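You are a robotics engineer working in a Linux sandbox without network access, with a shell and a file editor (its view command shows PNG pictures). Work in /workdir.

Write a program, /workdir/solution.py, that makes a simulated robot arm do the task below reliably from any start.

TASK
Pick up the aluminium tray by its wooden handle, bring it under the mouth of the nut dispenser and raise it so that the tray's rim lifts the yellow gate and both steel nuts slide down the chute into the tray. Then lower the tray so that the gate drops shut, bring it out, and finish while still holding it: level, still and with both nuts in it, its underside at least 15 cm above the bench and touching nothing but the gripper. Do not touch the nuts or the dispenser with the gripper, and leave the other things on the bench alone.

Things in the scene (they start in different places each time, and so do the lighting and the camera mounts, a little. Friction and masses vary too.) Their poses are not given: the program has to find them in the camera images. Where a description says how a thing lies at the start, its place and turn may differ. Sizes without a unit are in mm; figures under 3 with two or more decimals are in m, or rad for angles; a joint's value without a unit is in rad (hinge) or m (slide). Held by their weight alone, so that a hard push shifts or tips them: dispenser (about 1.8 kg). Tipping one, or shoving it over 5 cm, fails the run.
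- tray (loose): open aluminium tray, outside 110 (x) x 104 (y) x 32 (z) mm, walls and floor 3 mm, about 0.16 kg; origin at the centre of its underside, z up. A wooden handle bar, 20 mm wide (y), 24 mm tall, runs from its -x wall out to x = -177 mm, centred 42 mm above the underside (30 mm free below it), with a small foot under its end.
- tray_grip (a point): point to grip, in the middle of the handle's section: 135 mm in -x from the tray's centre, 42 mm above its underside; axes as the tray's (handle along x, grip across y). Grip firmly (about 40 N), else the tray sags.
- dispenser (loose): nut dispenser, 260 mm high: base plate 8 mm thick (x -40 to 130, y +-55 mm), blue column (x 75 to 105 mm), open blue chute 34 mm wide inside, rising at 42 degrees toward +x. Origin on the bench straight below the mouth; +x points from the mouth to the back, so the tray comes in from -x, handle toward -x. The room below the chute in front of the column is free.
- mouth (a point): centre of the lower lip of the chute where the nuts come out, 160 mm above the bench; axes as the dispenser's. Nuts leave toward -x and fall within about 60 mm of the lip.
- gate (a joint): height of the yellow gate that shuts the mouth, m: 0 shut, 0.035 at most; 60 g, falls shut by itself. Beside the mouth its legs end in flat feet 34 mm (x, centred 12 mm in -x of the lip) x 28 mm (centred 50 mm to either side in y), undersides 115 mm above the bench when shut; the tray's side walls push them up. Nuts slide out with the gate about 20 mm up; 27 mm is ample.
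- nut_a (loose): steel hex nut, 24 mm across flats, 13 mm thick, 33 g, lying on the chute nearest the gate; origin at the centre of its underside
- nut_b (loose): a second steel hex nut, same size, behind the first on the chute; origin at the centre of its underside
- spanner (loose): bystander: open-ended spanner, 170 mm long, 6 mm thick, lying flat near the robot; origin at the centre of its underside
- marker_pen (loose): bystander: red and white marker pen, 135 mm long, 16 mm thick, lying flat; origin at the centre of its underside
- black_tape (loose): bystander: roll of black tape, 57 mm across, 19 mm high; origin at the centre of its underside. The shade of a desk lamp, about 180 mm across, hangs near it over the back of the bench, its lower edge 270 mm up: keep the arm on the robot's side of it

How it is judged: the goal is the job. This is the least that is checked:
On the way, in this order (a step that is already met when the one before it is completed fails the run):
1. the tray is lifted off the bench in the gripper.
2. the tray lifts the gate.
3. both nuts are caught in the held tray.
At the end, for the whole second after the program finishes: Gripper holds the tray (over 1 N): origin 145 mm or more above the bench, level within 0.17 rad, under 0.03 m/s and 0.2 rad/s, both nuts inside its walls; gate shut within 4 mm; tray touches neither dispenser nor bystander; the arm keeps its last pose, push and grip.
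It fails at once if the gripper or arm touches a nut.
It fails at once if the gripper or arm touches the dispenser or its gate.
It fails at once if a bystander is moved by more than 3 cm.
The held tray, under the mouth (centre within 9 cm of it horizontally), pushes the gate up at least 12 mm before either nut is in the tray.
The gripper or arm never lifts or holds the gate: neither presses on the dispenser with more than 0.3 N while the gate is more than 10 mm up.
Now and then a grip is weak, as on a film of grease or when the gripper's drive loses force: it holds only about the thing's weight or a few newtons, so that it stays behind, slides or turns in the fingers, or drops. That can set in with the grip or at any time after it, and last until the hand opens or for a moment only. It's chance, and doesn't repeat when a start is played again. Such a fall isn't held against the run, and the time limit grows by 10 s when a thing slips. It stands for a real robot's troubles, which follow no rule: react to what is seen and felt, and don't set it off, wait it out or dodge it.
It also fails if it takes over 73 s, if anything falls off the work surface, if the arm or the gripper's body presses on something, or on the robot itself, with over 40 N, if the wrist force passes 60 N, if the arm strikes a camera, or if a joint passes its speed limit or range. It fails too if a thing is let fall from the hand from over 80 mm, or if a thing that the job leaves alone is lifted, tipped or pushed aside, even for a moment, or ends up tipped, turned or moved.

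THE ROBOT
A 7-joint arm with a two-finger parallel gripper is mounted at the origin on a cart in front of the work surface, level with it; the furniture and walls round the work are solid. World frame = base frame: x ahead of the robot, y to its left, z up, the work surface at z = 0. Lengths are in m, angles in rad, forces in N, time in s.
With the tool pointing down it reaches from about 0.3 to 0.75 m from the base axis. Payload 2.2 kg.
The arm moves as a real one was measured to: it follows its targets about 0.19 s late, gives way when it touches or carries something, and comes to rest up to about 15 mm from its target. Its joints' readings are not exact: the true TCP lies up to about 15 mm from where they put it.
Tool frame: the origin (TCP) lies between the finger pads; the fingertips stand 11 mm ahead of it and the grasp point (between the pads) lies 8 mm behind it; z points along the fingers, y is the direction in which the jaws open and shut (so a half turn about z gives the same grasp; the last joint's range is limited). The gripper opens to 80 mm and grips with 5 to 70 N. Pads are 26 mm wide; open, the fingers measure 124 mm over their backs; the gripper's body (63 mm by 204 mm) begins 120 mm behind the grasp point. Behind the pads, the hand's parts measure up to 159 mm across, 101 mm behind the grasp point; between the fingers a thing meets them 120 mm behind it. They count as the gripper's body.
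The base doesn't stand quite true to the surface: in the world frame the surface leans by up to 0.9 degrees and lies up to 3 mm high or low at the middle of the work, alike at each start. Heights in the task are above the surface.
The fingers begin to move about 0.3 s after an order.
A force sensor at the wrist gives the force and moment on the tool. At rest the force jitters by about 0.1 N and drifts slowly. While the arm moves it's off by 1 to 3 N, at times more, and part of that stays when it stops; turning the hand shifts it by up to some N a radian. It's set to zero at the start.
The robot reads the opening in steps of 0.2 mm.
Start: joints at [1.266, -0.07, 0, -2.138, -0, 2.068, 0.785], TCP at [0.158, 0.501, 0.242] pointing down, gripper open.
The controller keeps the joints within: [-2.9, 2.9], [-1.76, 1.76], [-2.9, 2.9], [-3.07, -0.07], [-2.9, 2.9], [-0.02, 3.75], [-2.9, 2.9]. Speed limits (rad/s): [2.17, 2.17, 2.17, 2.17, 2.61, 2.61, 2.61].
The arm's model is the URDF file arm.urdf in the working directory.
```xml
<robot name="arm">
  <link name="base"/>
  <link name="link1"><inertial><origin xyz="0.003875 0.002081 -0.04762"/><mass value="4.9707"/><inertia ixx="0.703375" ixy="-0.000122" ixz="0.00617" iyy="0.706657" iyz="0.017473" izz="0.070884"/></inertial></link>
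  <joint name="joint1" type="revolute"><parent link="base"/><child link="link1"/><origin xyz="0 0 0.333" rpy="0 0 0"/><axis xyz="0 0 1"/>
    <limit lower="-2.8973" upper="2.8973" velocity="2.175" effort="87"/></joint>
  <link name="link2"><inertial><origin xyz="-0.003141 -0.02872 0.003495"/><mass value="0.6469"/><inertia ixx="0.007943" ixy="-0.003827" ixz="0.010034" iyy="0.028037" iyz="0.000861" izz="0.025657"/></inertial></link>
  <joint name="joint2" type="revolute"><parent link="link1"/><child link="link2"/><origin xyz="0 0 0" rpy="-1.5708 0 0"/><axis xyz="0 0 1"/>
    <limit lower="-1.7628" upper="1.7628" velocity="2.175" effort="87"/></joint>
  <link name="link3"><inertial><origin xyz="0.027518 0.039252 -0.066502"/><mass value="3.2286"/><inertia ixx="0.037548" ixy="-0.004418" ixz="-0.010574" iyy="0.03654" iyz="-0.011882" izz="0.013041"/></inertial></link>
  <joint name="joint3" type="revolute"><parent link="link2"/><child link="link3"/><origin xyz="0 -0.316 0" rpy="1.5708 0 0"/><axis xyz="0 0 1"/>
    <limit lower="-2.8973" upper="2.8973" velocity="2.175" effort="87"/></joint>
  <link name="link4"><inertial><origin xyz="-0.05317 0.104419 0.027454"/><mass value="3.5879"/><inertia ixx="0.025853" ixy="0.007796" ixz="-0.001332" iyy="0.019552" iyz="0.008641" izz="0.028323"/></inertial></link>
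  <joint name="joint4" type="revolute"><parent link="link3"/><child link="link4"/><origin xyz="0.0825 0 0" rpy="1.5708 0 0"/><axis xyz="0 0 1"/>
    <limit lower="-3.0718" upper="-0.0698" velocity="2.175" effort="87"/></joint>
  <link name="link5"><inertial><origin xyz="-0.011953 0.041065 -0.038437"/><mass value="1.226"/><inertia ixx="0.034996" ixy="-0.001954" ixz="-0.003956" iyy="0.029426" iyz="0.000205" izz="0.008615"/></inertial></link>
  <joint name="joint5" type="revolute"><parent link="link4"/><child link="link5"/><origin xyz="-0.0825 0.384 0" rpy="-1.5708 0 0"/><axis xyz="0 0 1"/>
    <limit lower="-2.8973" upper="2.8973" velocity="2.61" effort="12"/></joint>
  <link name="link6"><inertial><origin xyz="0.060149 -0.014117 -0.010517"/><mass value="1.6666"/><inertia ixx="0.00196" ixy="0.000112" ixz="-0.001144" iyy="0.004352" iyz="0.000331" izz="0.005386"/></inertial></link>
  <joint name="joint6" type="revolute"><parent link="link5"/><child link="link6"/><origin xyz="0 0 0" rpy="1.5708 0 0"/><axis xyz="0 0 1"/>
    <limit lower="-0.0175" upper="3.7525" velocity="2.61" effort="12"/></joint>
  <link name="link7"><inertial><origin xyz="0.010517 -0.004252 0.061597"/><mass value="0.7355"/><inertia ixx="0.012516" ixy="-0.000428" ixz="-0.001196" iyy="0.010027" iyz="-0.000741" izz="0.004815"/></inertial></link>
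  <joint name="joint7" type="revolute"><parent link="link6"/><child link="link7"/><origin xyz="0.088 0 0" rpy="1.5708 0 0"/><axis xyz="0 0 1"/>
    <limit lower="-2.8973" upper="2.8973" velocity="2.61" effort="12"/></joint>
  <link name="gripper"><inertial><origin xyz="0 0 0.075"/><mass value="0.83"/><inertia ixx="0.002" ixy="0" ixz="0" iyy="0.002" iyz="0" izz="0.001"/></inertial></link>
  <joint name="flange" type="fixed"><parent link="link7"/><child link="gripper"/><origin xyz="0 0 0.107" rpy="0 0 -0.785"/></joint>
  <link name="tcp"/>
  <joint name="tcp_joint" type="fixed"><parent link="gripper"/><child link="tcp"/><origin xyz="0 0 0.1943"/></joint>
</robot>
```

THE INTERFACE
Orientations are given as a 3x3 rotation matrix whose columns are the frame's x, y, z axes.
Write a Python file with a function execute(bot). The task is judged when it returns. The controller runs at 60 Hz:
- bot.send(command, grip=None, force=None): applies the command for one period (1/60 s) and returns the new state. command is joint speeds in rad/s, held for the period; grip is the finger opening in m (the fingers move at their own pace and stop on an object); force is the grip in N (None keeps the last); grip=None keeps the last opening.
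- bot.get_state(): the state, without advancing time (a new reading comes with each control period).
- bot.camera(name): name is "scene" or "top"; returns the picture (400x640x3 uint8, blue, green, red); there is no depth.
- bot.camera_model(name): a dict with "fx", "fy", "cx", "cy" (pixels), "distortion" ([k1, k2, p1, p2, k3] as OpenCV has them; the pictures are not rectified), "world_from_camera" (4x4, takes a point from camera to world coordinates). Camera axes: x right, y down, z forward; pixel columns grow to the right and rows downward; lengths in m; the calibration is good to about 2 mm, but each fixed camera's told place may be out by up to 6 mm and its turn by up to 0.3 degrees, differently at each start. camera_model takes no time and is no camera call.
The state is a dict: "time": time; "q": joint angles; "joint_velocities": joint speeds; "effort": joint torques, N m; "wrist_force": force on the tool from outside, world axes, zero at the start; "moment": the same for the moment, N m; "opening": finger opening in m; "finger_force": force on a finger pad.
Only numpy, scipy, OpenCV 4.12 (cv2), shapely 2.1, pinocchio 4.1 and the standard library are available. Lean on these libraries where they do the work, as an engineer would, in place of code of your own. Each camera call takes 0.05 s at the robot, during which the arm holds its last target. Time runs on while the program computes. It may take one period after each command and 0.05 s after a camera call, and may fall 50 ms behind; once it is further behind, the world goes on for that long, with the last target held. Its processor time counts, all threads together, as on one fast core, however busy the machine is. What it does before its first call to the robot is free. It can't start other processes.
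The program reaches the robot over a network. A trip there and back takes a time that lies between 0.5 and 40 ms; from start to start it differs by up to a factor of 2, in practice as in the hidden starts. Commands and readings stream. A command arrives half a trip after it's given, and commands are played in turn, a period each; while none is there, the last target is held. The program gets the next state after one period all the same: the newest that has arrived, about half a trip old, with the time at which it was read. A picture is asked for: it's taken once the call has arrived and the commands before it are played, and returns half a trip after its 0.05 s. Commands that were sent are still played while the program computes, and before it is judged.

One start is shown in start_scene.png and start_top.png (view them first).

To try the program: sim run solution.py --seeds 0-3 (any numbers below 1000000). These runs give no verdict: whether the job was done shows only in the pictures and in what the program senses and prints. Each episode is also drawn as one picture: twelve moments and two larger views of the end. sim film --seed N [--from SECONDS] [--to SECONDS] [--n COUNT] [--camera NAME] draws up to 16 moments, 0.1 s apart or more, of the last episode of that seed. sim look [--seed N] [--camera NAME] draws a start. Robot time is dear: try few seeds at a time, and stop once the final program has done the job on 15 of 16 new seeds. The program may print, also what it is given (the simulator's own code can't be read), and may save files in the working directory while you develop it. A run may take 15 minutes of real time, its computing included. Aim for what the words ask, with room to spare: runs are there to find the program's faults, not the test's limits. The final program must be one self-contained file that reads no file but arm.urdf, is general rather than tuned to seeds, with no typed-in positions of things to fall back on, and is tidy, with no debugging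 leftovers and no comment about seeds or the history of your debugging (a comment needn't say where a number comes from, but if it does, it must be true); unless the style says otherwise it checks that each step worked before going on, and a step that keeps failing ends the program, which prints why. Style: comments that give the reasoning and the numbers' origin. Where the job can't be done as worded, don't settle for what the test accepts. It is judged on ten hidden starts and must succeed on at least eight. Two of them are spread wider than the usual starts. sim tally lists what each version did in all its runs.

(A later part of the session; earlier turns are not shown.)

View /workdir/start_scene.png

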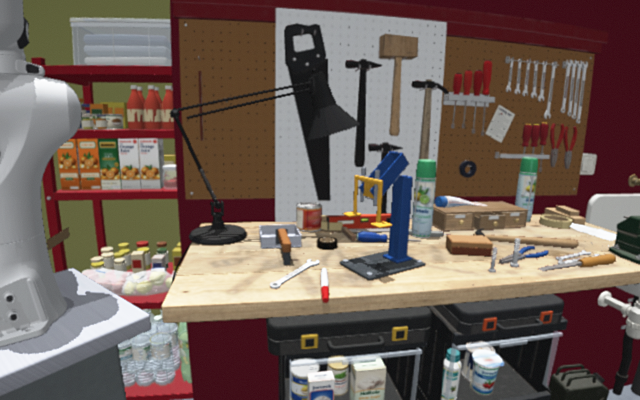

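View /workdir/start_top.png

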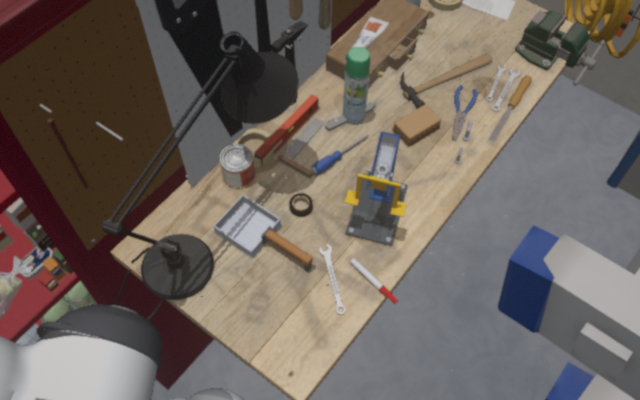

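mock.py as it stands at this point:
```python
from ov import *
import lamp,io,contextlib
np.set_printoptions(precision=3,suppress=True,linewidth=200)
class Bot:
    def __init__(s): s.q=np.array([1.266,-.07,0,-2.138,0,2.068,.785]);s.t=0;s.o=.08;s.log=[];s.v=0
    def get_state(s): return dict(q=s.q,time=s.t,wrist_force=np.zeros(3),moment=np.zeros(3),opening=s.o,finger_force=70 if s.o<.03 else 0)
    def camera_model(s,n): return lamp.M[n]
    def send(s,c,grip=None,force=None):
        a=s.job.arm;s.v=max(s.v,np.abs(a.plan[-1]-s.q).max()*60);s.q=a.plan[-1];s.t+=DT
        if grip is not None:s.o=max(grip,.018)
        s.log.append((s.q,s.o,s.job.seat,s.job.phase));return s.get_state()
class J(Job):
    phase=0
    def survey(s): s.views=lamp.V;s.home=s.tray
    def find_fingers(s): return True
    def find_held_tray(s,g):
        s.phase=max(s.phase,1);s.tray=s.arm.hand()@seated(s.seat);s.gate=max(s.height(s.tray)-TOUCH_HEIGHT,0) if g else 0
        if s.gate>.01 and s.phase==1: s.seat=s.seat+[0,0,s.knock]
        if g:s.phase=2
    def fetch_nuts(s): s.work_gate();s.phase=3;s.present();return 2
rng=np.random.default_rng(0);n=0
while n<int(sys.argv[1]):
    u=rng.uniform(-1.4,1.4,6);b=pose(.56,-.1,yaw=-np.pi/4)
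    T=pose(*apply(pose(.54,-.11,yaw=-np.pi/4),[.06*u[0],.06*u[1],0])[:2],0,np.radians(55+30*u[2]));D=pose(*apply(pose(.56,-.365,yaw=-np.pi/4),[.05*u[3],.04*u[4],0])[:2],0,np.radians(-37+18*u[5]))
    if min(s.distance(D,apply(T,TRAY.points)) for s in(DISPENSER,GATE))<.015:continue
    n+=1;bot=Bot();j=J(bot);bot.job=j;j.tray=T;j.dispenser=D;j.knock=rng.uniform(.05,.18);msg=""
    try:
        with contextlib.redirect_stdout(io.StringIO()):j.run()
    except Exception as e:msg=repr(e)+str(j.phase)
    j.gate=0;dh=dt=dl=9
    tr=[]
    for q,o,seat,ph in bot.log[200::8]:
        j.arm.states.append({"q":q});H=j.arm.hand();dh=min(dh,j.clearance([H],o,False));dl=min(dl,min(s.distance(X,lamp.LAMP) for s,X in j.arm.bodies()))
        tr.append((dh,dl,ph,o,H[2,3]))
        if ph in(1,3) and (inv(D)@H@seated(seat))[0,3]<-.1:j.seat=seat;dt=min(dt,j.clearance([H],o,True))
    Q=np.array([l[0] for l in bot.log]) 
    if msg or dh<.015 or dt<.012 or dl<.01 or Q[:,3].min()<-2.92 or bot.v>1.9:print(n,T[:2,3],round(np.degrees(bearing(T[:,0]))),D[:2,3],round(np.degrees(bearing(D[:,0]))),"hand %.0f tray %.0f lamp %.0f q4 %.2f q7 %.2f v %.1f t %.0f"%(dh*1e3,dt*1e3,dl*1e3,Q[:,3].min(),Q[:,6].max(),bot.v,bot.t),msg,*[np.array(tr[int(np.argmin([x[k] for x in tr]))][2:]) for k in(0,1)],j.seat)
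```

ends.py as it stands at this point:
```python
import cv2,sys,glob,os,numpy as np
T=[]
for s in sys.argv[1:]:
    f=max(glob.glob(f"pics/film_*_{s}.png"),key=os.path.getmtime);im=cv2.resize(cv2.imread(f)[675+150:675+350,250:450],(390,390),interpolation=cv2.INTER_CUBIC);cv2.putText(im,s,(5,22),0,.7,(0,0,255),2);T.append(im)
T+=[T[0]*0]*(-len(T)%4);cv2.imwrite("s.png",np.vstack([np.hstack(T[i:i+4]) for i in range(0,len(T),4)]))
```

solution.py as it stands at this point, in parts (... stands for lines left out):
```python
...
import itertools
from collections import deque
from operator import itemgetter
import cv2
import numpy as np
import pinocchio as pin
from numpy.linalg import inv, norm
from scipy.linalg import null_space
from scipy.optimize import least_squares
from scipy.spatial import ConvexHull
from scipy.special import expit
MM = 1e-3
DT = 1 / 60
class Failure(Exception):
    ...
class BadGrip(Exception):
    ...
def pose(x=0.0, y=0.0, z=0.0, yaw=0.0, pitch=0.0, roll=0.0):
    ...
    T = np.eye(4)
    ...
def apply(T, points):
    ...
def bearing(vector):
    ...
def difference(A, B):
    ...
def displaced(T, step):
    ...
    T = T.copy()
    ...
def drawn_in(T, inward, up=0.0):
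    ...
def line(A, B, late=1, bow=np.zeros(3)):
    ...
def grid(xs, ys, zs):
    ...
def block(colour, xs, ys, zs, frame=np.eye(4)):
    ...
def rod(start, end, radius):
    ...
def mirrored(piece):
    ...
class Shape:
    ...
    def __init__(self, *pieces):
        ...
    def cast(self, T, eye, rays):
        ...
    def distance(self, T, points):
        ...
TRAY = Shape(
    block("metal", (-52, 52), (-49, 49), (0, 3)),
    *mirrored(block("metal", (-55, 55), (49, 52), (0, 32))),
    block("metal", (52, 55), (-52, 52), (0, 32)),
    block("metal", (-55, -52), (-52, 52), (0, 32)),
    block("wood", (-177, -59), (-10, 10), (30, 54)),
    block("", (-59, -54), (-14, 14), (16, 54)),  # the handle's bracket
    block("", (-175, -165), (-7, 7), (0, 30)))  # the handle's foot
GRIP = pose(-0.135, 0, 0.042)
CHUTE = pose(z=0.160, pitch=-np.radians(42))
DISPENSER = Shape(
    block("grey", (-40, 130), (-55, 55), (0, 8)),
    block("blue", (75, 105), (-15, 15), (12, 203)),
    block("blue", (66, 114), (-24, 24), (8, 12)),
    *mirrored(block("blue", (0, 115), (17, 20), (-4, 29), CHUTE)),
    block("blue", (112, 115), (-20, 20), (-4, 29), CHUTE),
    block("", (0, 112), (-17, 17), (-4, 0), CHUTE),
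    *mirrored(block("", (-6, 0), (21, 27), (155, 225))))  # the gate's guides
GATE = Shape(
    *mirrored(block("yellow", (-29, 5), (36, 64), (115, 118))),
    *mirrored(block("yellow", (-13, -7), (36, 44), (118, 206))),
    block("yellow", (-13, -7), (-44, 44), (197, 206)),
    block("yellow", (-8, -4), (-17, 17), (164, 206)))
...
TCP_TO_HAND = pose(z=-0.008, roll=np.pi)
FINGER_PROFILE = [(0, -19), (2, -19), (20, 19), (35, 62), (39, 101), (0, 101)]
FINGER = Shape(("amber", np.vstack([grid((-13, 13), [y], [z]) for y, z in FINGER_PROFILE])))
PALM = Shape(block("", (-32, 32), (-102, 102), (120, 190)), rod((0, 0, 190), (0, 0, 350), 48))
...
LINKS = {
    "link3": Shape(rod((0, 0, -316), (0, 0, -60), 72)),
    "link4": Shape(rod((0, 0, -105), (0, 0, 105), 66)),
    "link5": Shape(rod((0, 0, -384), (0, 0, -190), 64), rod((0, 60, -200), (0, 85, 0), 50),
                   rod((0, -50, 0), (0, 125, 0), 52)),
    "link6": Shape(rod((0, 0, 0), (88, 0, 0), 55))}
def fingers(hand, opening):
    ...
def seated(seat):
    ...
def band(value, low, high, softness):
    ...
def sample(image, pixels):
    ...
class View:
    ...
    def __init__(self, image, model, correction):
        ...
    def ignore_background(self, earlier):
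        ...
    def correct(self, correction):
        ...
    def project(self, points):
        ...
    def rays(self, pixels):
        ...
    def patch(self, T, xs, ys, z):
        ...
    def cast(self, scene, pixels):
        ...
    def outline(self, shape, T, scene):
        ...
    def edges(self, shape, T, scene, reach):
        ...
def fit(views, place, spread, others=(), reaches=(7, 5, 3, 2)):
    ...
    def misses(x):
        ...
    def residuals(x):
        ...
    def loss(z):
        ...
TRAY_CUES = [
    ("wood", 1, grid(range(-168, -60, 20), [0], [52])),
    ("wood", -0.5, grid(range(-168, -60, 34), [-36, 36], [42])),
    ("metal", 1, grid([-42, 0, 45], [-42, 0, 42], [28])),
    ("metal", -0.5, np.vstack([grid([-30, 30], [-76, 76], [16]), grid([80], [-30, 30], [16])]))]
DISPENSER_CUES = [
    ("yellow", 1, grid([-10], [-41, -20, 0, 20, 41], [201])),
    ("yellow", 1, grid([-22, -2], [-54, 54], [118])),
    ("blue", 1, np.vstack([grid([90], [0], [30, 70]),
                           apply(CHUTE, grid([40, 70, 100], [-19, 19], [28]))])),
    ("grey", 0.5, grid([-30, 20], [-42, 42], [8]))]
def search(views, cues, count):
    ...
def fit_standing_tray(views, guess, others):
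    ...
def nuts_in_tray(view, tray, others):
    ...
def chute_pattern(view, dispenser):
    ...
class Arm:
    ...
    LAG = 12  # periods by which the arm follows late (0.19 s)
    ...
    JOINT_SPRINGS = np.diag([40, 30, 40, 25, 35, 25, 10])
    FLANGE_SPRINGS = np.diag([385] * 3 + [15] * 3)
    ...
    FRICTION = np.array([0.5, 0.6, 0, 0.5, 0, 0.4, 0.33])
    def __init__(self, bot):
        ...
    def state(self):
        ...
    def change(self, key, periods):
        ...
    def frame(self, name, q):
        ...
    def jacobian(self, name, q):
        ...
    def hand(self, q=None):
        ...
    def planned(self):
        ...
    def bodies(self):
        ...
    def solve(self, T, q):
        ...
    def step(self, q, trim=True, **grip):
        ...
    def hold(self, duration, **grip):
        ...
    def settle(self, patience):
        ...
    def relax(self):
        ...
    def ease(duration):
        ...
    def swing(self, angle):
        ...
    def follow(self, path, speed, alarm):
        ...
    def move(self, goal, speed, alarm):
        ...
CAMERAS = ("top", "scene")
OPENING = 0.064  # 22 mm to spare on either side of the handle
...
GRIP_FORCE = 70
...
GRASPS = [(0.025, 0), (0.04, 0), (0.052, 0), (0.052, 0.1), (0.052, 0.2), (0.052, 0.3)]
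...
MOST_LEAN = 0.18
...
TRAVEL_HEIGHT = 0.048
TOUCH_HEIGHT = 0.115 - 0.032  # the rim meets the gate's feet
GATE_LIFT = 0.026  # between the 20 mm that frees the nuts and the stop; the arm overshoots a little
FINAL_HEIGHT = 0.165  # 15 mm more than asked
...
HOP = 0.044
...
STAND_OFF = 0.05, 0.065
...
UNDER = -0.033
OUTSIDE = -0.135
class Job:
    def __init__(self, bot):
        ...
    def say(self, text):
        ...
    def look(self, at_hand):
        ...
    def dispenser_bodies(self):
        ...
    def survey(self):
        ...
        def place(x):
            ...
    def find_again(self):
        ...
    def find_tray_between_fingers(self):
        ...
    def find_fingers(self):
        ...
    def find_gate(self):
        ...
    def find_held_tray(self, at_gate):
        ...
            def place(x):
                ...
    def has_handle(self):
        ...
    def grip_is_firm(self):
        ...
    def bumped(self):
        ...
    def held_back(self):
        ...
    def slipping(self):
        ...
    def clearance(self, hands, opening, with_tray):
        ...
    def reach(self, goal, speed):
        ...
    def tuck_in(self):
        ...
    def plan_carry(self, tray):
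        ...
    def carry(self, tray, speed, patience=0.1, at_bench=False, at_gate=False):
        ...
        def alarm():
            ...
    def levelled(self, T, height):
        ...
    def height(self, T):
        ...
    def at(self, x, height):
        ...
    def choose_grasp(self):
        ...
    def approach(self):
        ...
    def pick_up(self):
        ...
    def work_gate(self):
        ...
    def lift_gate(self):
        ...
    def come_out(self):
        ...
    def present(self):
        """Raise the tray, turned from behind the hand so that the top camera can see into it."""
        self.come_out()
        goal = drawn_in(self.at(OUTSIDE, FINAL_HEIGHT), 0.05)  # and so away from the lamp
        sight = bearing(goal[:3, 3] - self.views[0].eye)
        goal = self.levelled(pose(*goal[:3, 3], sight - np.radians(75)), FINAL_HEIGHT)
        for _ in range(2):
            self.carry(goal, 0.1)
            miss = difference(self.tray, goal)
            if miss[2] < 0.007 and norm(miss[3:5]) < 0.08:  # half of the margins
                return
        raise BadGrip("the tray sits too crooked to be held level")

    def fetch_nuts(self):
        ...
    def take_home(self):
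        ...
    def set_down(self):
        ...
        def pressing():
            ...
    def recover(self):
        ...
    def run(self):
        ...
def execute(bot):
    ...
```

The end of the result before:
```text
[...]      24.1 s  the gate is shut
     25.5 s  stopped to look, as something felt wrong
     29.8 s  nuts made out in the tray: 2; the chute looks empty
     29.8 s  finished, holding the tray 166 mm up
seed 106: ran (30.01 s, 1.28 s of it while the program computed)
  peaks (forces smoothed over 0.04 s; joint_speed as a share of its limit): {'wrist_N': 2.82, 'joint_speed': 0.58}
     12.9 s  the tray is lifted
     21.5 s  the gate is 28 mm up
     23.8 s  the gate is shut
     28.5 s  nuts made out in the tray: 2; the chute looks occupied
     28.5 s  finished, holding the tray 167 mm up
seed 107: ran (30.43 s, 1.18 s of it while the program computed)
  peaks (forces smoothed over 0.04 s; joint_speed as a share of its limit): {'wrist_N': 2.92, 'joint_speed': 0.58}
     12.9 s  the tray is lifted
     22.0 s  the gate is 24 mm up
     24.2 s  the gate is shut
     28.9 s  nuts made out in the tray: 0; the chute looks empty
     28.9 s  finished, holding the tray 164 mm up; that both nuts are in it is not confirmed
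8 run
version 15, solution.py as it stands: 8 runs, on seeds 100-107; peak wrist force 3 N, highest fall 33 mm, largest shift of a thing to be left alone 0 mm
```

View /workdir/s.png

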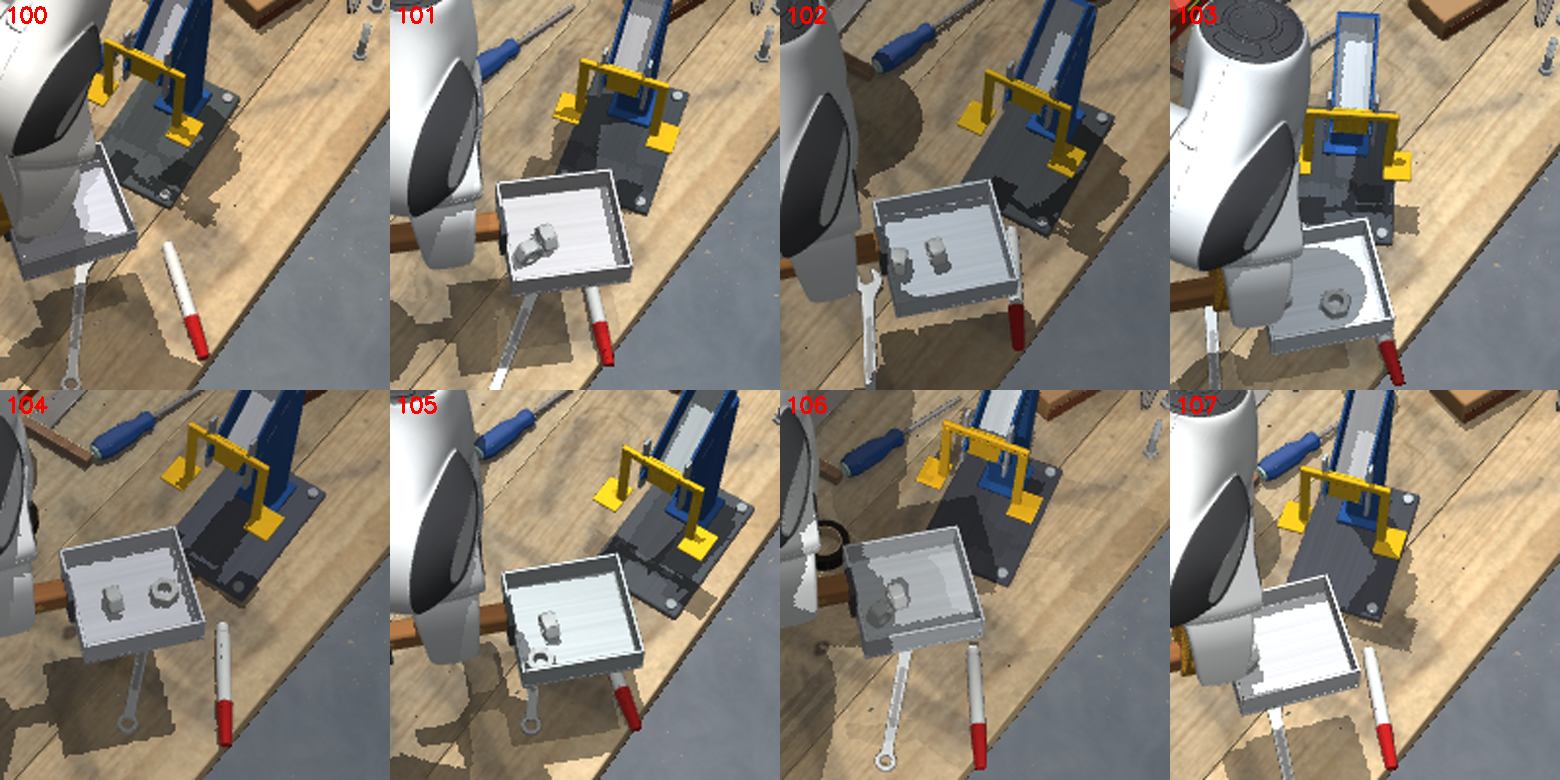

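```bash
cd /workdir; python3 - <<'E'
s=open("solution.py").read()
a='''        goal = self.levelled(pose(*goal[:3, 3], sight - np.radians(75)), FINAL_HEIGHT)
'''
assert a in s
s=s.replace(a,'''        # Just past square to the line of sight, even a hand close to the tray does not cover it.
        goal = self.levelled(pose(*goal[:3, 3], sight - np.radians(100)), FINAL_HEIGHT)
''')
open("solution.py","w").write(s)
s=open("mock.py").read()
s=s.replace("    Q=np.array","    px=lamp.V[0].project(apply(j.tray,grid(range(-45,46,5),range(-40,41,5),[12])));vis=np.isinf(lamp.V[0].cast(j.arm.bodies(),px)[0]).mean();VIS.append(vis)\n    Q=np.array").replace("rng=np","VIS=[];rng=np").replace("if msg or","if msg or Q[:,6].max()>2.7 or")+"print(np.sort(VIS)[:25])\n"
open("mock.py","w").write(s)
E
OMP_NUM_THREADS=1 python3 mock.py 150 | cut -c1-200
```

```text
1 [ 0.58  -0.095] 59 [ 0.628 -0.383] -62 hand 69 tray 30 lamp 5 q4 -2.62 q7 2.58 v 1.4 t 24  [0.    0.064 0.049] [3.    0.018 0.185] [-0.025 -0.     0.161]
11 [ 0.613 -0.065] 93 [ 0.576 -0.341] -37 hand 42 tray 26 lamp -6 q4 -2.74 q7 2.53 v 1.6 t 25  [1.    0.018 0.09 ] [0.    0.064 0.112] [-0.025 -0.     0.119]
14 [ 0.642 -0.12 ] 82 [ 0.537 -0.384] -22 hand 35 tray 29 lamp -2 q4 -2.82 q7 2.55 v 1.6 t 27  [1.    0.018 0.09 ] [0.    0.064 0.107] [-0.025 -0.     0.17 ]
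18 [ 0.555 -0.033] 32 [ 0.506 -0.345] -33 hand 65 tray 29 lamp 46 q4 -2.93 q7 2.51 v 1.4 t 23  [0.    0.018 0.043] [0.    0.064 0.087] [-0.025 -0.     0.122]
47 [ 0.519 -0.071] 46 [ 0.642 -0.38 ] -55 hand 79 tray 28 lamp 10 q4 -2.69 q7 2.55 v 1.3 t 23  [1.    0.018 0.111] [3.    0.018 0.179] [-0.025 -0.     0.127]
55 [ 0.637 -0.127] 78 [ 0.609 -0.393] -44 hand 37 tray 24 lamp 6 q4 -2.61 q7 2.52 v 1.4 t 27  [1.    0.018 0.09 ] [0.    0.064 0.1  ] [-0.025 -0.     0.119]
62 [ 0.591 -0.092] 64 [ 0.499 -0.365] -37 hand 36 tray 29 lamp 26 q4 -2.94 q7 2.55 v 1.4 t 24  [1.    0.018 0.09 ] [0.    0.018 0.089] [-0.025 -0.     0.156]
63 [ 0.456 -0.127] 59 [ 0.495 -0.369] -23 hand 33 tray 28 lamp 120 q4 -2.94 q7 2.53 v 1.7 t 24  [0.    0.018 0.045] [3.    0.018 0.211] [-0.025 -0.     0.157]
70 [ 0.478 -0.097] 61 [ 0.486 -0.368] -40 hand 40 tray 29 lamp 99 q4 -2.96 q7 2.54 v 1.7 t 24  [1.    0.018 0.09 ] [0.    0.018 0.089] [-0.025 -0.     0.149]
93 [ 0.642 -0.106] 80 [ 0.493 -0.357] -31 hand 29 tray 29 lamp -3 q4 -2.90 q7 2.46 v 1.4 t 26  [1.    0.018 0.09 ] [0.    0.064 0.112] [-0.025 -0.     0.085]
118 [ 0.551 -0.084] 14 [ 0.51  -0.348] -28 hand 57 tray 26 lamp 61 q4 -2.92 q7 2.53 v 1.5 t 23  [0.    0.018 0.047] [0.    0.064 0.08 ] [-0.025 -0.     0.142]
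134 [ 0.57  -0.102] 51 [ 0.505 -0.343] -36 hand 25 tray 25 lamp 70 q4 -2.93 q7 2.51 v 1.3 t 25  [1.    0.018 0.09 ] [0.    0.018 0.043] [-0.025 -0.     0.115]
[0.975 1.    1.    1.    1.    1.    1.    1.    1.    1.    1.    1.    1.    1.    1.    1.    1.    1.    1.    1.    1.    1.    1.    1.    1.   ]
```

```bash
cd /workdir; sed -i 's/drawn_in(self.at(OUTSIDE, FINAL_HEIGHT), 0.05)/drawn_in(self.at(OUTSIDE, FINAL_HEIGHT), 0.065)/' solution.py; OMP_NUM_THREADS=1 python3 mock.py 150 | cut -c1-200 | grep -c Failure; sim run solution.py --seeds 200-207 | grep -v "drawn\|printed"; sim tally | tail -1; sed -i 's/\[675+150:675+350,250:450\]/[675+170:675+390,230:450]/' ends.py; python3 ends.py $(seq 200 207)
```

View /workdir/s.png

```text
0
seed 200: ran (30.59 s, 1.23 s of it while the program computed)
  peaks (forces smoothed over 0.04 s; joint_speed as a share of its limit): {'wrist_N': 2.85, 'joint_speed': 0.58}
     12.9 s  the tray is lifted
     21.5 s  the gate is 28 mm up
     23.8 s  the gate is shut
     29.1 s  nuts made out in the tray: 2; the chute looks empty
     29.1 s  finished, holding the tray 165 mm up
seed 201: ran (30.54 s, 1.25 s of it while the program computed)
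  peaks (forces smoothed over 0.04 s; joint_speed as a share of its limit): {'wrist_N': 2.78, 'joint_speed': 0.58}
     12.9 s  the tray is lifted
     21.6 s  the gate is 29 mm up
     23.9 s  the gate is shut
     29.0 s  nuts made out in the tray: 2; the chute looks empty
     29.0 s  finished, holding the tray 165 mm up
seed 202: ran (30.42 s, 1.21 s of it while the program computed)
  peaks (forces smoothed over 0.04 s; joint_speed as a share of its limit): {'wrist_N': 2.96, 'joint_speed': 0.58}
     12.9 s  the tray is lifted
     21.4 s  the gate is 26 mm up
     23.6 s  the gate is shut
     28.9 s  nuts made out in the tray: 2; the chute looks empty
     28.9 s  finished, holding the tray 164 mm up
seed 203: ran (31.97 s, 1.27 s of it while the program computed)
  peaks (forces smoothed over 0.04 s; joint_speed as a share of its limit): {'wrist_N': 3.0, 'joint_speed': 0.63}
     13.0 s  the tray is lifted
     23.2 s  the gate is 26 mm up
     25.4 s  the gate is shut
     30.5 s  nuts made out in the tray: 2; the chute looks empty
     30.5 s  finished, holding the tray 169 mm up
seed 204: ran (31.85 s, 1.34 s of it while the program computed)
  peaks (forces smoothed over 0.04 s; joint_speed as a share of its limit): {'wrist_N': 3.21, 'joint_speed': 0.58}
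     12.9 s  the tray is lifted
     21.9 s  the gate is 29 mm up
     24.2 s  the gate is shut
     25.6 s  stopped to look, as something felt wrong
     30.4 s  nuts made out in the tray: 2; the chute looks empty
     30.4 s  finished, holding the tray 166 mm up
seed 205: ran (29.37 s, 1.14 s of it while the program computed)
  peaks (forces smoothed over 0.04 s; joint_speed as a share of its limit): {'wrist_N': 2.78, 'joint_speed': 0.58}
     12.9 s  the tray is lifted
     20.3 s  the gate is 23 mm up
     22.6 s  the gate is shut
     27.9 s  nuts made out in the tray: 2; the chute looks occupied
     27.9 s  finished, holding the tray 166 mm up
seed 206: ran (30.62 s, 1.16 s of it while the program computed)
  peaks (forces smoothed over 0.04 s; joint_speed as a share of its limit): {'wrist_N': 3.01, 'joint_speed': 0.58}
     13.0 s  the tray is lifted
     21.4 s  the gate is 28 mm up
     23.7 s  the gate is shut
     29.1 s  nuts made out in the tray: 2; the chute looks empty
     29.1 s  finished, holding the tray 164 mm up
seed 207: ran (30.54 s, 1.13 s of it while the program computed)
  peaks (forces smoothed over 0.04 s; joint_speed as a share of its limit): {'wrist_N': 2.65, 'joint_speed': 0.58}
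     13.0 s  the tray is lifted
     21.1 s  the gate is 25 mm up
     23.4 s  the gate is shut
     29.1 s  nuts made out in the tray: 2; the chute looks occupied
     29.1 s  finished, holding the tray 164 mm up
8 run
version 16, solution.py as it stands: 8 runs, on seeds 200-207; peak wrist force 3 N, highest fall 30 mm, largest shift of a thing to be left alone 0 mm
```

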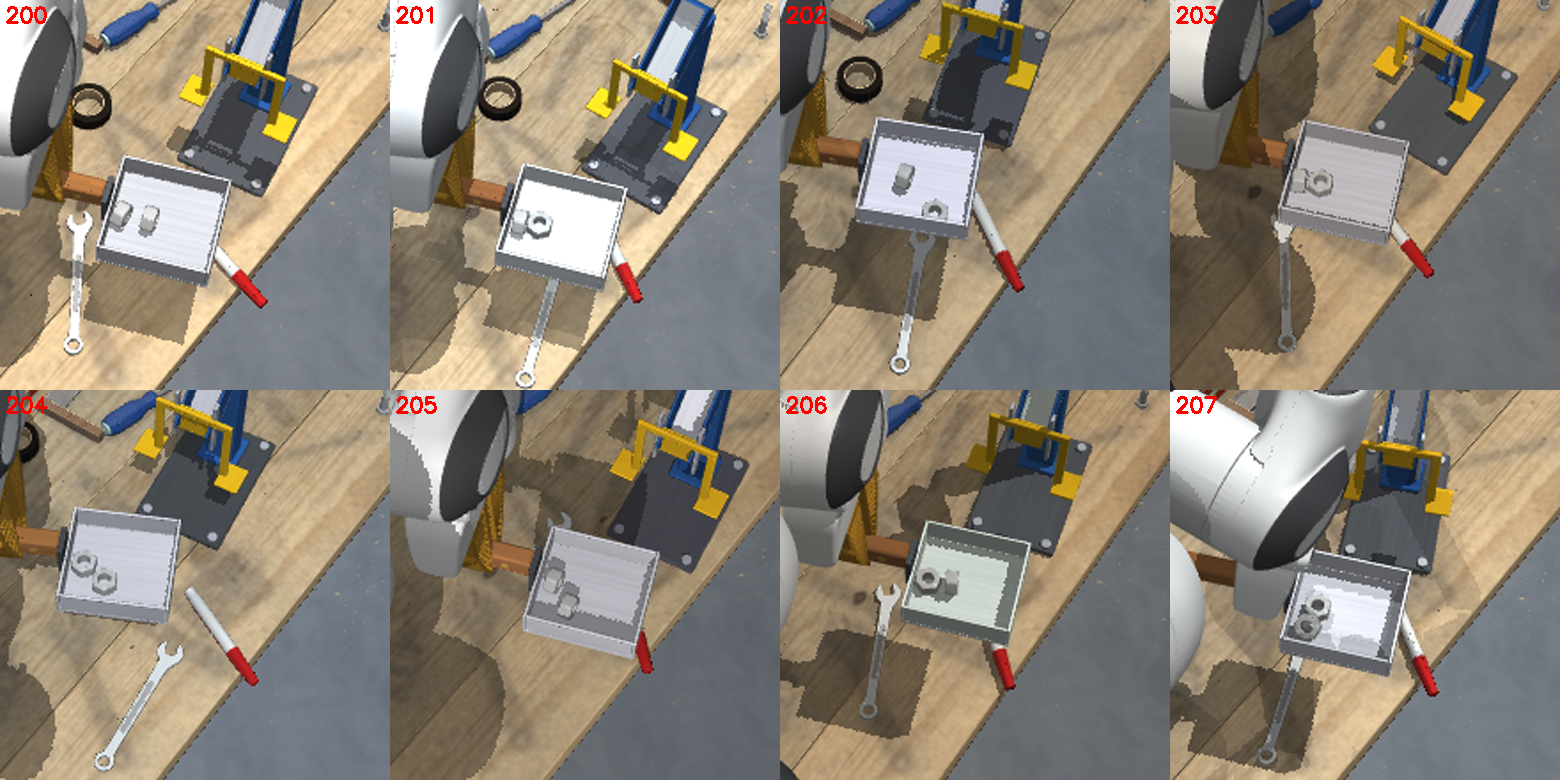

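```bash
cd /workdir; sim run solution.py --seeds 208-215 | grep -v "drawn\|printed"; sim tally | tail -1; python3 ends.py $(seq 208 215)
```

View /workdir/s.png

```text
seed 208: ran (3.08 s, 0.42 s of it while the program computed)
  peaks (forces smoothed over 0.04 s; joint_speed as a share of its limit): {'wrist_N': 1.25, 'joint_speed': 0.49}
      1.8 s  giving up: the handle is too close to the dispenser to be gripped
seed 209: ran (30.78 s, 1.24 s of it while the program computed)
  peaks (forces smoothed over 0.04 s; joint_speed as a share of its limit): {'wrist_N': 3.33, 'joint_speed': 0.58}
     13.1 s  the tray is lifted
     22.4 s  the gate is 29 mm up
     24.6 s  the gate is shut
     29.3 s  nuts made out in the tray: 2; the chute looks empty
     29.3 s  finished, holding the tray 167 mm up
seed 210: ran (38.08 s, 1.41 s of it while the program computed)
  peaks (forces smoothed over 0.04 s; joint_speed as a share of its limit): {'wrist_N': 4.88, 'joint_speed': 0.58}
     12.8 s  the tray has slipped in the fingers: gripping anew
     20.5 s  the tray is lifted
     28.8 s  the gate is 30 mm up
     31.1 s  the gate is shut
     36.6 s  nuts made out in the tray: 2; the chute looks empty
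     36.6 s  finished, holding the tray 163 mm up
seed 211: ran (31.73 s, 1.31 s of it while the program computed)
  peaks (forces smoothed over 0.04 s; joint_speed as a share of its limit): {'wrist_N': 3.43, 'joint_speed': 0.59}
     12.6 s  stopped to look, as something felt wrong
     14.1 s  the tray is lifted
     22.5 s  the gate is 29 mm up
     24.8 s  the gate is shut
     30.3 s  nuts made out in the tray: 2; the chute looks empty
     30.3 s  finished, holding the tray 166 mm up
seed 212: ran (30.84 s, 1.15 s of it while the program computed)
  peaks (forces smoothed over 0.04 s; joint_speed as a share of its limit): {'wrist_N': 3.19, 'joint_speed': 0.58}
     12.9 s  the tray is lifted
     21.6 s  the gate is 26 mm up
     23.9 s  the gate is shut
     29.4 s  nuts made out in the tray: 2; the chute looks empty
     29.4 s  finished, holding the tray 165 mm up
seed 213: ran (32.72 s, 1.3 s of it while the program computed)
  peaks (forces smoothed over 0.04 s; joint_speed as a share of its limit): {'wrist_N': 2.85, 'joint_speed': 0.61}
     13.2 s  the tray is lifted
     22.6 s  the gate is 25 mm up
     24.9 s  the gate is shut
     26.3 s  stopped to look, as something felt wrong
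     31.2 s  nuts made out in the tray: 1; the chute looks empty
     31.2 s  finished, holding the tray 167 mm up; that both nuts are in it is not confirmed
seed 214: ran (30.93 s, 1.09 s of it while the program computed)
  peaks (forces smoothed over 0.04 s; joint_speed as a share of its limit): {'wrist_N': 3.49, 'joint_speed': 0.58}
     12.9 s  the tray is lifted
     21.7 s  the gate is 25 mm up
     24.0 s  the gate is shut
     29.4 s  nuts made out in the tray: 2; the chute looks empty
     29.4 s  finished, holding the tray 164 mm up
seed 215: ran (32.47 s, 1.23 s of it while the program computed)
  peaks (forces smoothed over 0.04 s; joint_speed as a share of its limit): {'wrist_N': 2.91, 'joint_speed': 0.65}
     13.1 s  the tray is lifted
     22.0 s  the gate is 29 mm up
     24.3 s  the gate is shut
     25.7 s  stopped to look, as something felt wrong
     31.0 s  nuts made out in the tray: 2; the chute looks empty
     31.0 s  finished, holding the tray 164 mm up
8 run
version 16, solution.py as it stands: 16 runs, on seeds 200-215; peak wrist force 5 N, highest fall 36 mm, largest shift of a thing to be left alone 0 mm
```

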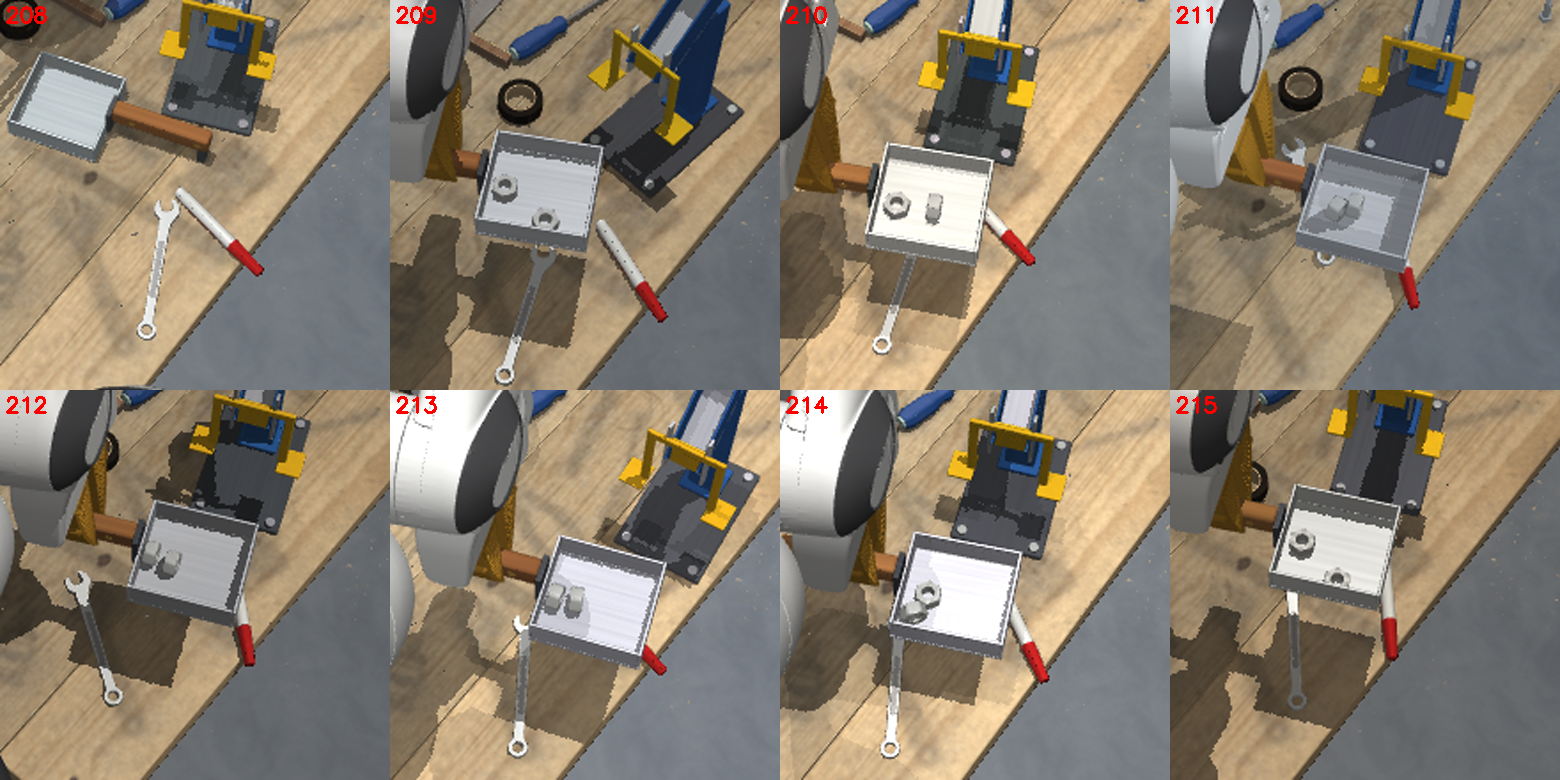

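```bash
cd /workdir; sim film --seed 210 --from 10.5 --to 20.5 --n 8 --camera scene; cp $(ls -t pics/part* | head -1) t.png; mkdir -p dev; mv arm.py ex.py end.py ends.py dev.py job.py lamp.py mock.py nut.py ov.py pl.py probe*.py rec.py sig.py t1.py v.py vis*.py w.py *.sh o.txt a.png b.png s.png data dev/; rm -rf __pycache__; grep -n -i "seed\|DEV\b\|debug\|open(" solution.py; sed -n 385,640p solution.py; sim tally | tail -1
```

View /workdir/t.png

```text
picture: /workdir/pics/part_2_210.png
                world = spots[:, None] + apply(pose(yaw=yaw), marks - anchor)
                row += trust * weight * sample(soft, view.project(world)).mean(1)
    poses = []
    for _ in range(count):
        i, j = np.unravel_index(scores.argmax(), scores.shape)
        poses.append(pose(*spots[j], yaws[i]) @ pose(*-anchor))
        scores[:, norm(spots - spots[j], axis=1) < 0.03] = -np.inf
    return poses


def fit_standing_tray(views, guess, others):
    """Fit a tray that may rest on something. Returns the share of outline found, and its pose."""
    x, (share,) = fit(views, lambda x: [(TRAY, displaced(guess, x))],
                      [0.015, 0.015, 0.008, 0.06, 0.06, 0.15], others, (8, 6, 4, 3, 2))
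    return share, displaced(guess, x)


def nuts_in_tray(view, tray, others):
    """How many nuts can be made out on the tray's floor; one close under a wall may be missed.

    Steel and aluminium are the same grey, but a nut's hole and flanks make thin dark marks,
    which a black-hat filter tells from the broad shadows of the hand and the walls.
    """
    cell = 1.5  # mm
    span = np.arange(-60, 61, cell)
    shade, pixels = view.patch(tray, span, span, 10)
    pixels = pixels.reshape(-1, 2)
    depth, _ = view.cast([(TRAY, tray), *others], pixels)
    hits = apply(inv(tray), view.eye + view.rays(pixels) * np.minimum(depth, 9)[:, None])
    floor = (np.abs(hits[:, 2] - 3 * MM) < 0.2 * MM).reshape(shade.shape).astype(np.float32)
    disc = cv2.getStructuringElement(cv2.MORPH_ELLIPSE, (11, 11))
    marks = np.clip((cv2.morphologyEx(shade, cv2.MORPH_BLACKHAT, disc) - 0.025) / 0.04, 0, 1)
    marks *= cv2.erode(floor, np.ones((3, 3)))
    for count in range(2):
        centre = cv2.minMaxLoc(cv2.GaussianBlur(marks, (0, 0), 4))[3]
        before = marks.sum()
        cv2.circle(marks, centre, 12, 0, -1)  # 18 mm: all of one nut, however it lies
        if (before - marks.sum()) * cell ** 2 < 150:  # a nut in good view makes over 200 mm2
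            return count
    return 2


def chute_pattern(view, dispenser):
    """Contrast along the chute just behind the gate, where the last nut would lie.

    The bare chute and its walls' shadows look the same all the way along; a nut does not.
    """
    shade, _ = view.patch(dispenser @ CHUTE, np.arange(23, 38), np.arange(-8, 9), 11)
    return np.median(np.abs(shade[:-6] - 2 * shade[3:-3] + shade[6:]).mean(0))


# ---------------------------------------------------------------- arm

class Arm:
    """Moves the hand along paths, making up for the arm's softness and friction."""

    LAG = 12  # periods by which the arm follows late (0.19 s)
    # Fitted to logged torques: the arm is held by springs in the joints (N m/rad) and at the
    # flange (N/m, N m/rad). Joint 5 did not move in those logs and has a guessed value.
    JOINT_SPRINGS = np.diag([40, 30, 40, 25, 35, 25, 10])
    FLANGE_SPRINGS = np.diag([385] * 3 + [15] * 3)
    # A little less than the dry friction (N m) in the same logs; joints 3 and 5 hardly move.
    FRICTION = np.array([0.5, 0.6, 0, 0.5, 0, 0.4, 0.33])

    def __init__(self, bot):
        self.bot = bot
        self.model = pin.buildModelFromUrdf("arm.urdf")
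        self.data = self.model.createData()
        self.states = deque([bot.get_state()] * 30, maxlen=30)
        self.target = np.array(self.state["q"], float)  # what the controller has been told
        self.plan = deque([self.target], maxlen=self.LAG + 1)  # where the joints should be
        self.trim = np.zeros(7)
        self.direction = np.zeros(7)
        self.error = np.zeros(6)  # the hand as the cameras see it, less as the joints have it

    @property
    def state(self):
        return self.states[-1]

    def change(self, key, periods):
        """Change of a wrist reading over the last few periods, in hand axes.

        The readings wander as the hand turns, so only quick changes mean something.
        Medians keep out single spikes.
        """
        values = np.array([state[key] for state in self.states])
        before = np.median(values[-periods - 4:1 - periods], 0)
        return (np.median(values[-3:], 0) - before) @ self.hand()[:3, :3]

    def frame(self, name, q):
        pin.framesForwardKinematics(self.model, self.data, np.asarray(q))
        return self.data.oMf[self.model.getFrameId(name)].homogeneous

    def jacobian(self, name, q):
        return pin.computeFrameJacobian(self.model, self.data, q, self.model.getFrameId(name),
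                                        pin.LOCAL_WORLD_ALIGNED)

    def hand(self, q=None):
        """The hand's pose at joints q, by default the measured ones."""
        tcp = self.frame("tcp", self.state["q"] if q is None else q)
        return displaced(tcp @ TCP_TO_HAND, self.error)

    def planned(self):
        return self.hand(self.plan[-1])

    def bodies(self):
        links = [(shape, self.frame(name, self.state["q"])) for name, shape in LINKS.items()]
        return [(PALM, self.hand()), *links]

    def solve(self, T, q):
        """Joints near q that put the hand at T. Joint 3 stays put, and so the elbow stays up."""
        for _ in range(2):
            J = self.jacobian("tcp", q) * [1, 1, 0, 1, 1, 1, 1]
            q = q + J.T @ np.linalg.solve(J @ J.T + 1e-5 * np.eye(6), difference(self.hand(q), T))
        inside = np.minimum(q - self.model.lowerPositionLimit, self.model.upperPositionLimit - q)
        if inside.min() < 0.08 or norm(difference(self.hand(q), T)) > 0.005:
            raise Failure("the way leads out of the arm's reach")
        return q

    def step(self, q, trim=True, **grip):
        """Spend one period making for joints q."""
        # Lead each joint by the stretch of spring that its friction takes up. The lead reverses
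        # over 4 mrad of travel, but takes at least 8 periods about it, so as not to jerk.
        turn = np.clip((q - self.plan[-1]) / 0.002, -0.25, 0.25)
        self.direction = np.clip(self.direction + turn, -1, 1)
        self.plan.append(q)
        J = self.jacobian("gripper", q)
        lead = np.linalg.solve(self.JOINT_SPRINGS + J.T @ self.FLANGE_SPRINGS @ J,
                               self.FRICTION * self.direction)
        if trim:
            # An integrator takes out the rest, the load's sag included. 3/s is slow enough for
            # the lag; it fades at speed, where the miss is mostly the lag itself.
            gain = 3 / (1 + (np.abs(q - self.plan[0]).max() / 0.04) ** 2)
            miss = self.plan[0] - self.state["q"]
            self.trim = np.clip(self.trim + gain * DT * miss, -0.05, 0.05)
        speeds = np.clip((q + lead + self.trim - self.target) / DT, -1.7, 1.7)  # limit: 2.17
        self.target = self.target + speeds * DT
        self.states.append(self.bot.send(speeds, **grip))

    def hold(self, duration, **grip):
        for _ in range(round(duration / DT)):
            self.step(self.plan[-1], trim=False, **grip)

    def settle(self, patience):
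        """Trim until the hand and the tray's place are within 1.5 mm, then come to rest."""
        marks = grid([0, 135], [0], [0])
        goal = apply(self.planned(), marks)
        for tick in range(self.LAG + round(patience / DT)):
            self.step(self.plan[-1])
            if tick >= self.LAG and norm(apply(self.hand(), marks) - goal, axis=1).max() < 1.5 * MM:
                break
        self.hold(0.15)

    def relax(self):
        """Stop pressing on anything: drop the trim and make for where the arm already is."""
        start, here, trim = self.plan[-1], np.array(self.state["q"]), self.trim
        for s in self.ease(0.3):
            self.trim = (1 - s) * trim
            self.step(start + s * (here - start), trim=False)

    @staticmethod
    def ease(duration):
        """A minimum-jerk run from 0 to 1; its top speed is 1.9 times its mean."""
        s = np.linspace(0, 1, int(duration / DT) + 1)[1:]
        return s ** 3 * (10 - 15 * s + 6 * s ** 2)

    def swing(self, angle):
        """Turn about the base to the given bearing, at up to 1.5 rad/s."""
        start = self.plan[-1]
        turn = np.eye(7)[0] * (angle - start[0])
        for s in self.ease(0.4 + 1.25 * abs(turn[0])):
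            self.step(start + s * turn)

    def follow(self, path, speed, alarm):
        """Move the hand along path(0..1) at about `speed`. False if the alarm stopped it."""
        knots = [path(s) for s in np.linspace(0, 1, 6)]
        steps = np.array([difference(A, B) for A, B in zip(knots, knots[1:])])
        # A turn counts as the travel of a point 0.15 m out, about where the tray is.
        length = 5 * max(norm(steps[:, :3], axis=1).max(), 0.15 * norm(steps[:, 3:], axis=1).max())
        run = self.ease(0.4 + length / speed)
        for s, rate in zip(run, np.diff(run, prepend=0)):
            self.step(self.solve(path(s), self.plan[-1]))
            if alarm():
                for ahead in rate * np.cumsum(np.linspace(0.8, 0.2, 5)):  # brake in 5 periods
                    self.step(self.solve(path(min(s + ahead, 1)), self.plan[-1]))
                self.hold(0.6)
                return False
        return True

    def move(self, goal, speed, alarm):
        return self.follow(line(self.planned(), goal), speed, alarm)


# ---------------------------------------------------------------- the job

CAMERAS = ("top", "scene")
OPENING = 0.064  # 22 mm to spare on either side of the handle
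# Held at the given grip point, the tray turned in the pads under the gate and the landing nuts:
# by up to 0.16 rad at 45 N, and still by up to 0.14 rad at 70 N. So it is gripped with all the
# force there is, and at least 25 mm nearer to its load, which is about the handle's middle.
GRIP_FORCE = 70
# The grasps to choose from: (m nearer the tray, rad of lean toward it). The later ones take the
# hand's body away from a dispenser that stands by the handle's end; at 52 mm the pads are still
# 11 mm from the bracket. Leaning comes last, as it takes the wrist toward the lamp.
GRASPS = [(0.025, 0), (0.04, 0), (0.052, 0), (0.052, 0.1), (0.052, 0.2), (0.052, 0.3)]
# The wrist makes up for a turned tray by leaning back, but only so far: the elbow is nearly folded.
MOST_LEAN = 0.18
# Heights of the tray's underside. It travels low, so that a slip tips it only a little, yet well
# above the tape (19 mm), the tallest thing on the way, and with its rim below the gate's feet.
TRAVEL_HEIGHT = 0.048
TOUCH_HEIGHT = 0.115 - 0.032  # the rim meets the gate's feet
GATE_LIFT = 0.026  # between the 20 mm that frees the nuts and the stop; the arm overshoots a little
FINAL_HEIGHT = 0.165  # 15 mm more than asked
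# Over the handle the hand rises no more than this: the fingertips then clear the handle by 13 mm,
# and the top of the hand's body (276 mm) only just comes up to the lamp's shade.
HOP = 0.044
# It gets there from this far toward the robot and up, which is safe before its error is known.
STAND_OFF = 0.05, 0.065
# Places of the tray's centre along the dispenser's x. Under the mouth its inside spans -85 to
# 19 mm, around the nuts' landing (-60 to 0). Outside, its corners (76 mm from its centre) clear
# the gate's feet (-29 mm) by 30 mm however it is turned.
UNDER = -0.033
OUTSIDE = -0.135


class Job:
    def __init__(self, bot):
        self.bot = bot
        self.arm = Arm(bot)
        self.models = [bot.camera_model(name) for name in CAMERAS]
        self.corrections = np.zeros((2, 6))
        self.views = self.first_views = None
        self.tray = self.dispenser = None
        self.home = None  # where the tray stood at first: the one place known to be free
        self.stood = None  # where it stood when it was last gripped
        self.loaded_chute = None
        self.gate = 0.0
        self.seat = np.zeros(3)
        self.strokes = 0  # how often the gate has been worked to the end

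    def say(self, text):
        print(f"{self.arm.state['time']:5.1f} s  {text}")

    # ---- seeing

    def look(self, at_hand):
        images = [self.bot.camera(name) for name in CAMERAS]
        self.views = [View(*camera) for camera in zip(images, self.models, self.corrections)]
        if at_hand:
            for view, earlier in zip(self.views, self.first_views):
                view.ignore_background(earlier)

    def dispenser_bodies(self):
        return [(DISPENSER, self.dispenser), (GATE, self.dispenser @ pose(z=self.gate))]

    def survey(self):
version 16, solution.py as it stands: 16 runs, on seeds 200-215; peak wrist force 5 N, highest fall 36 mm, largest shift of a thing to be left alone 0 mm
```

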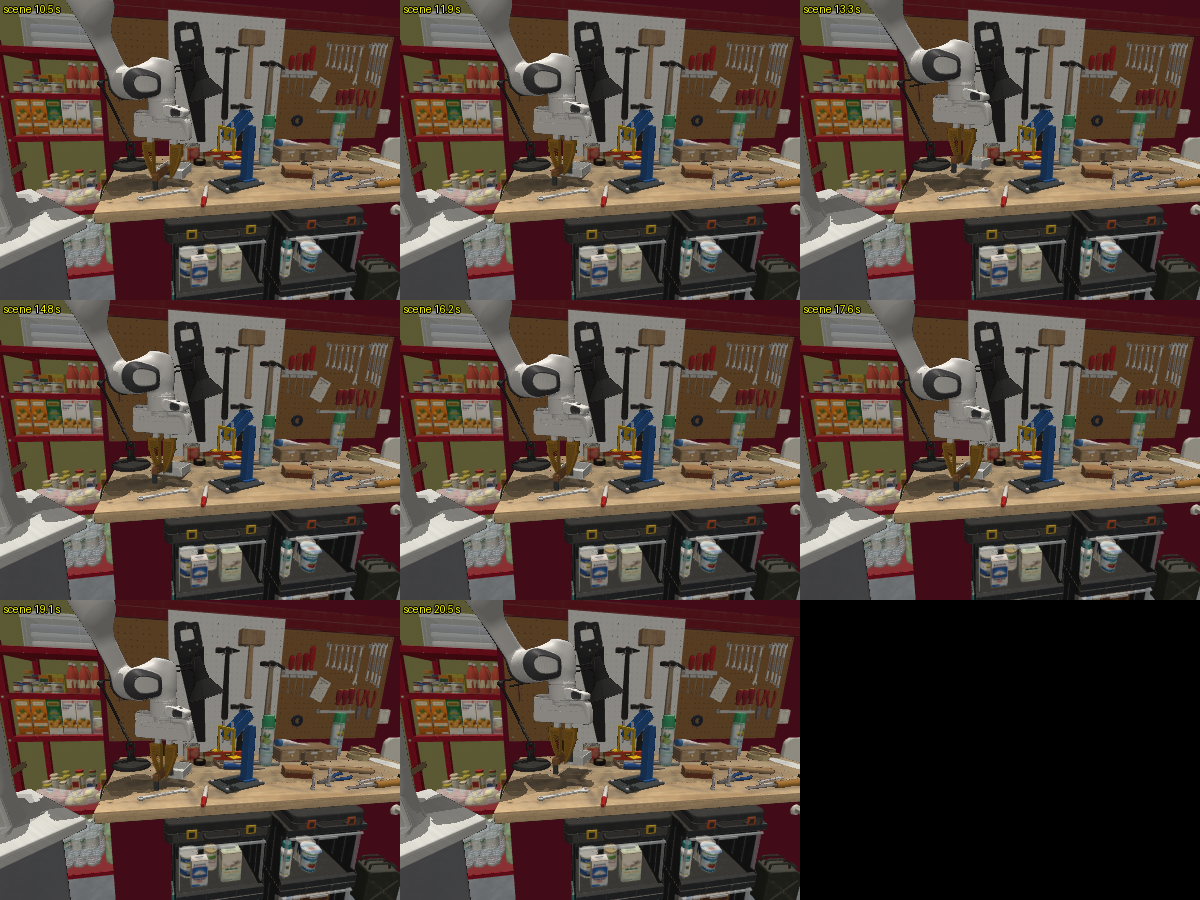

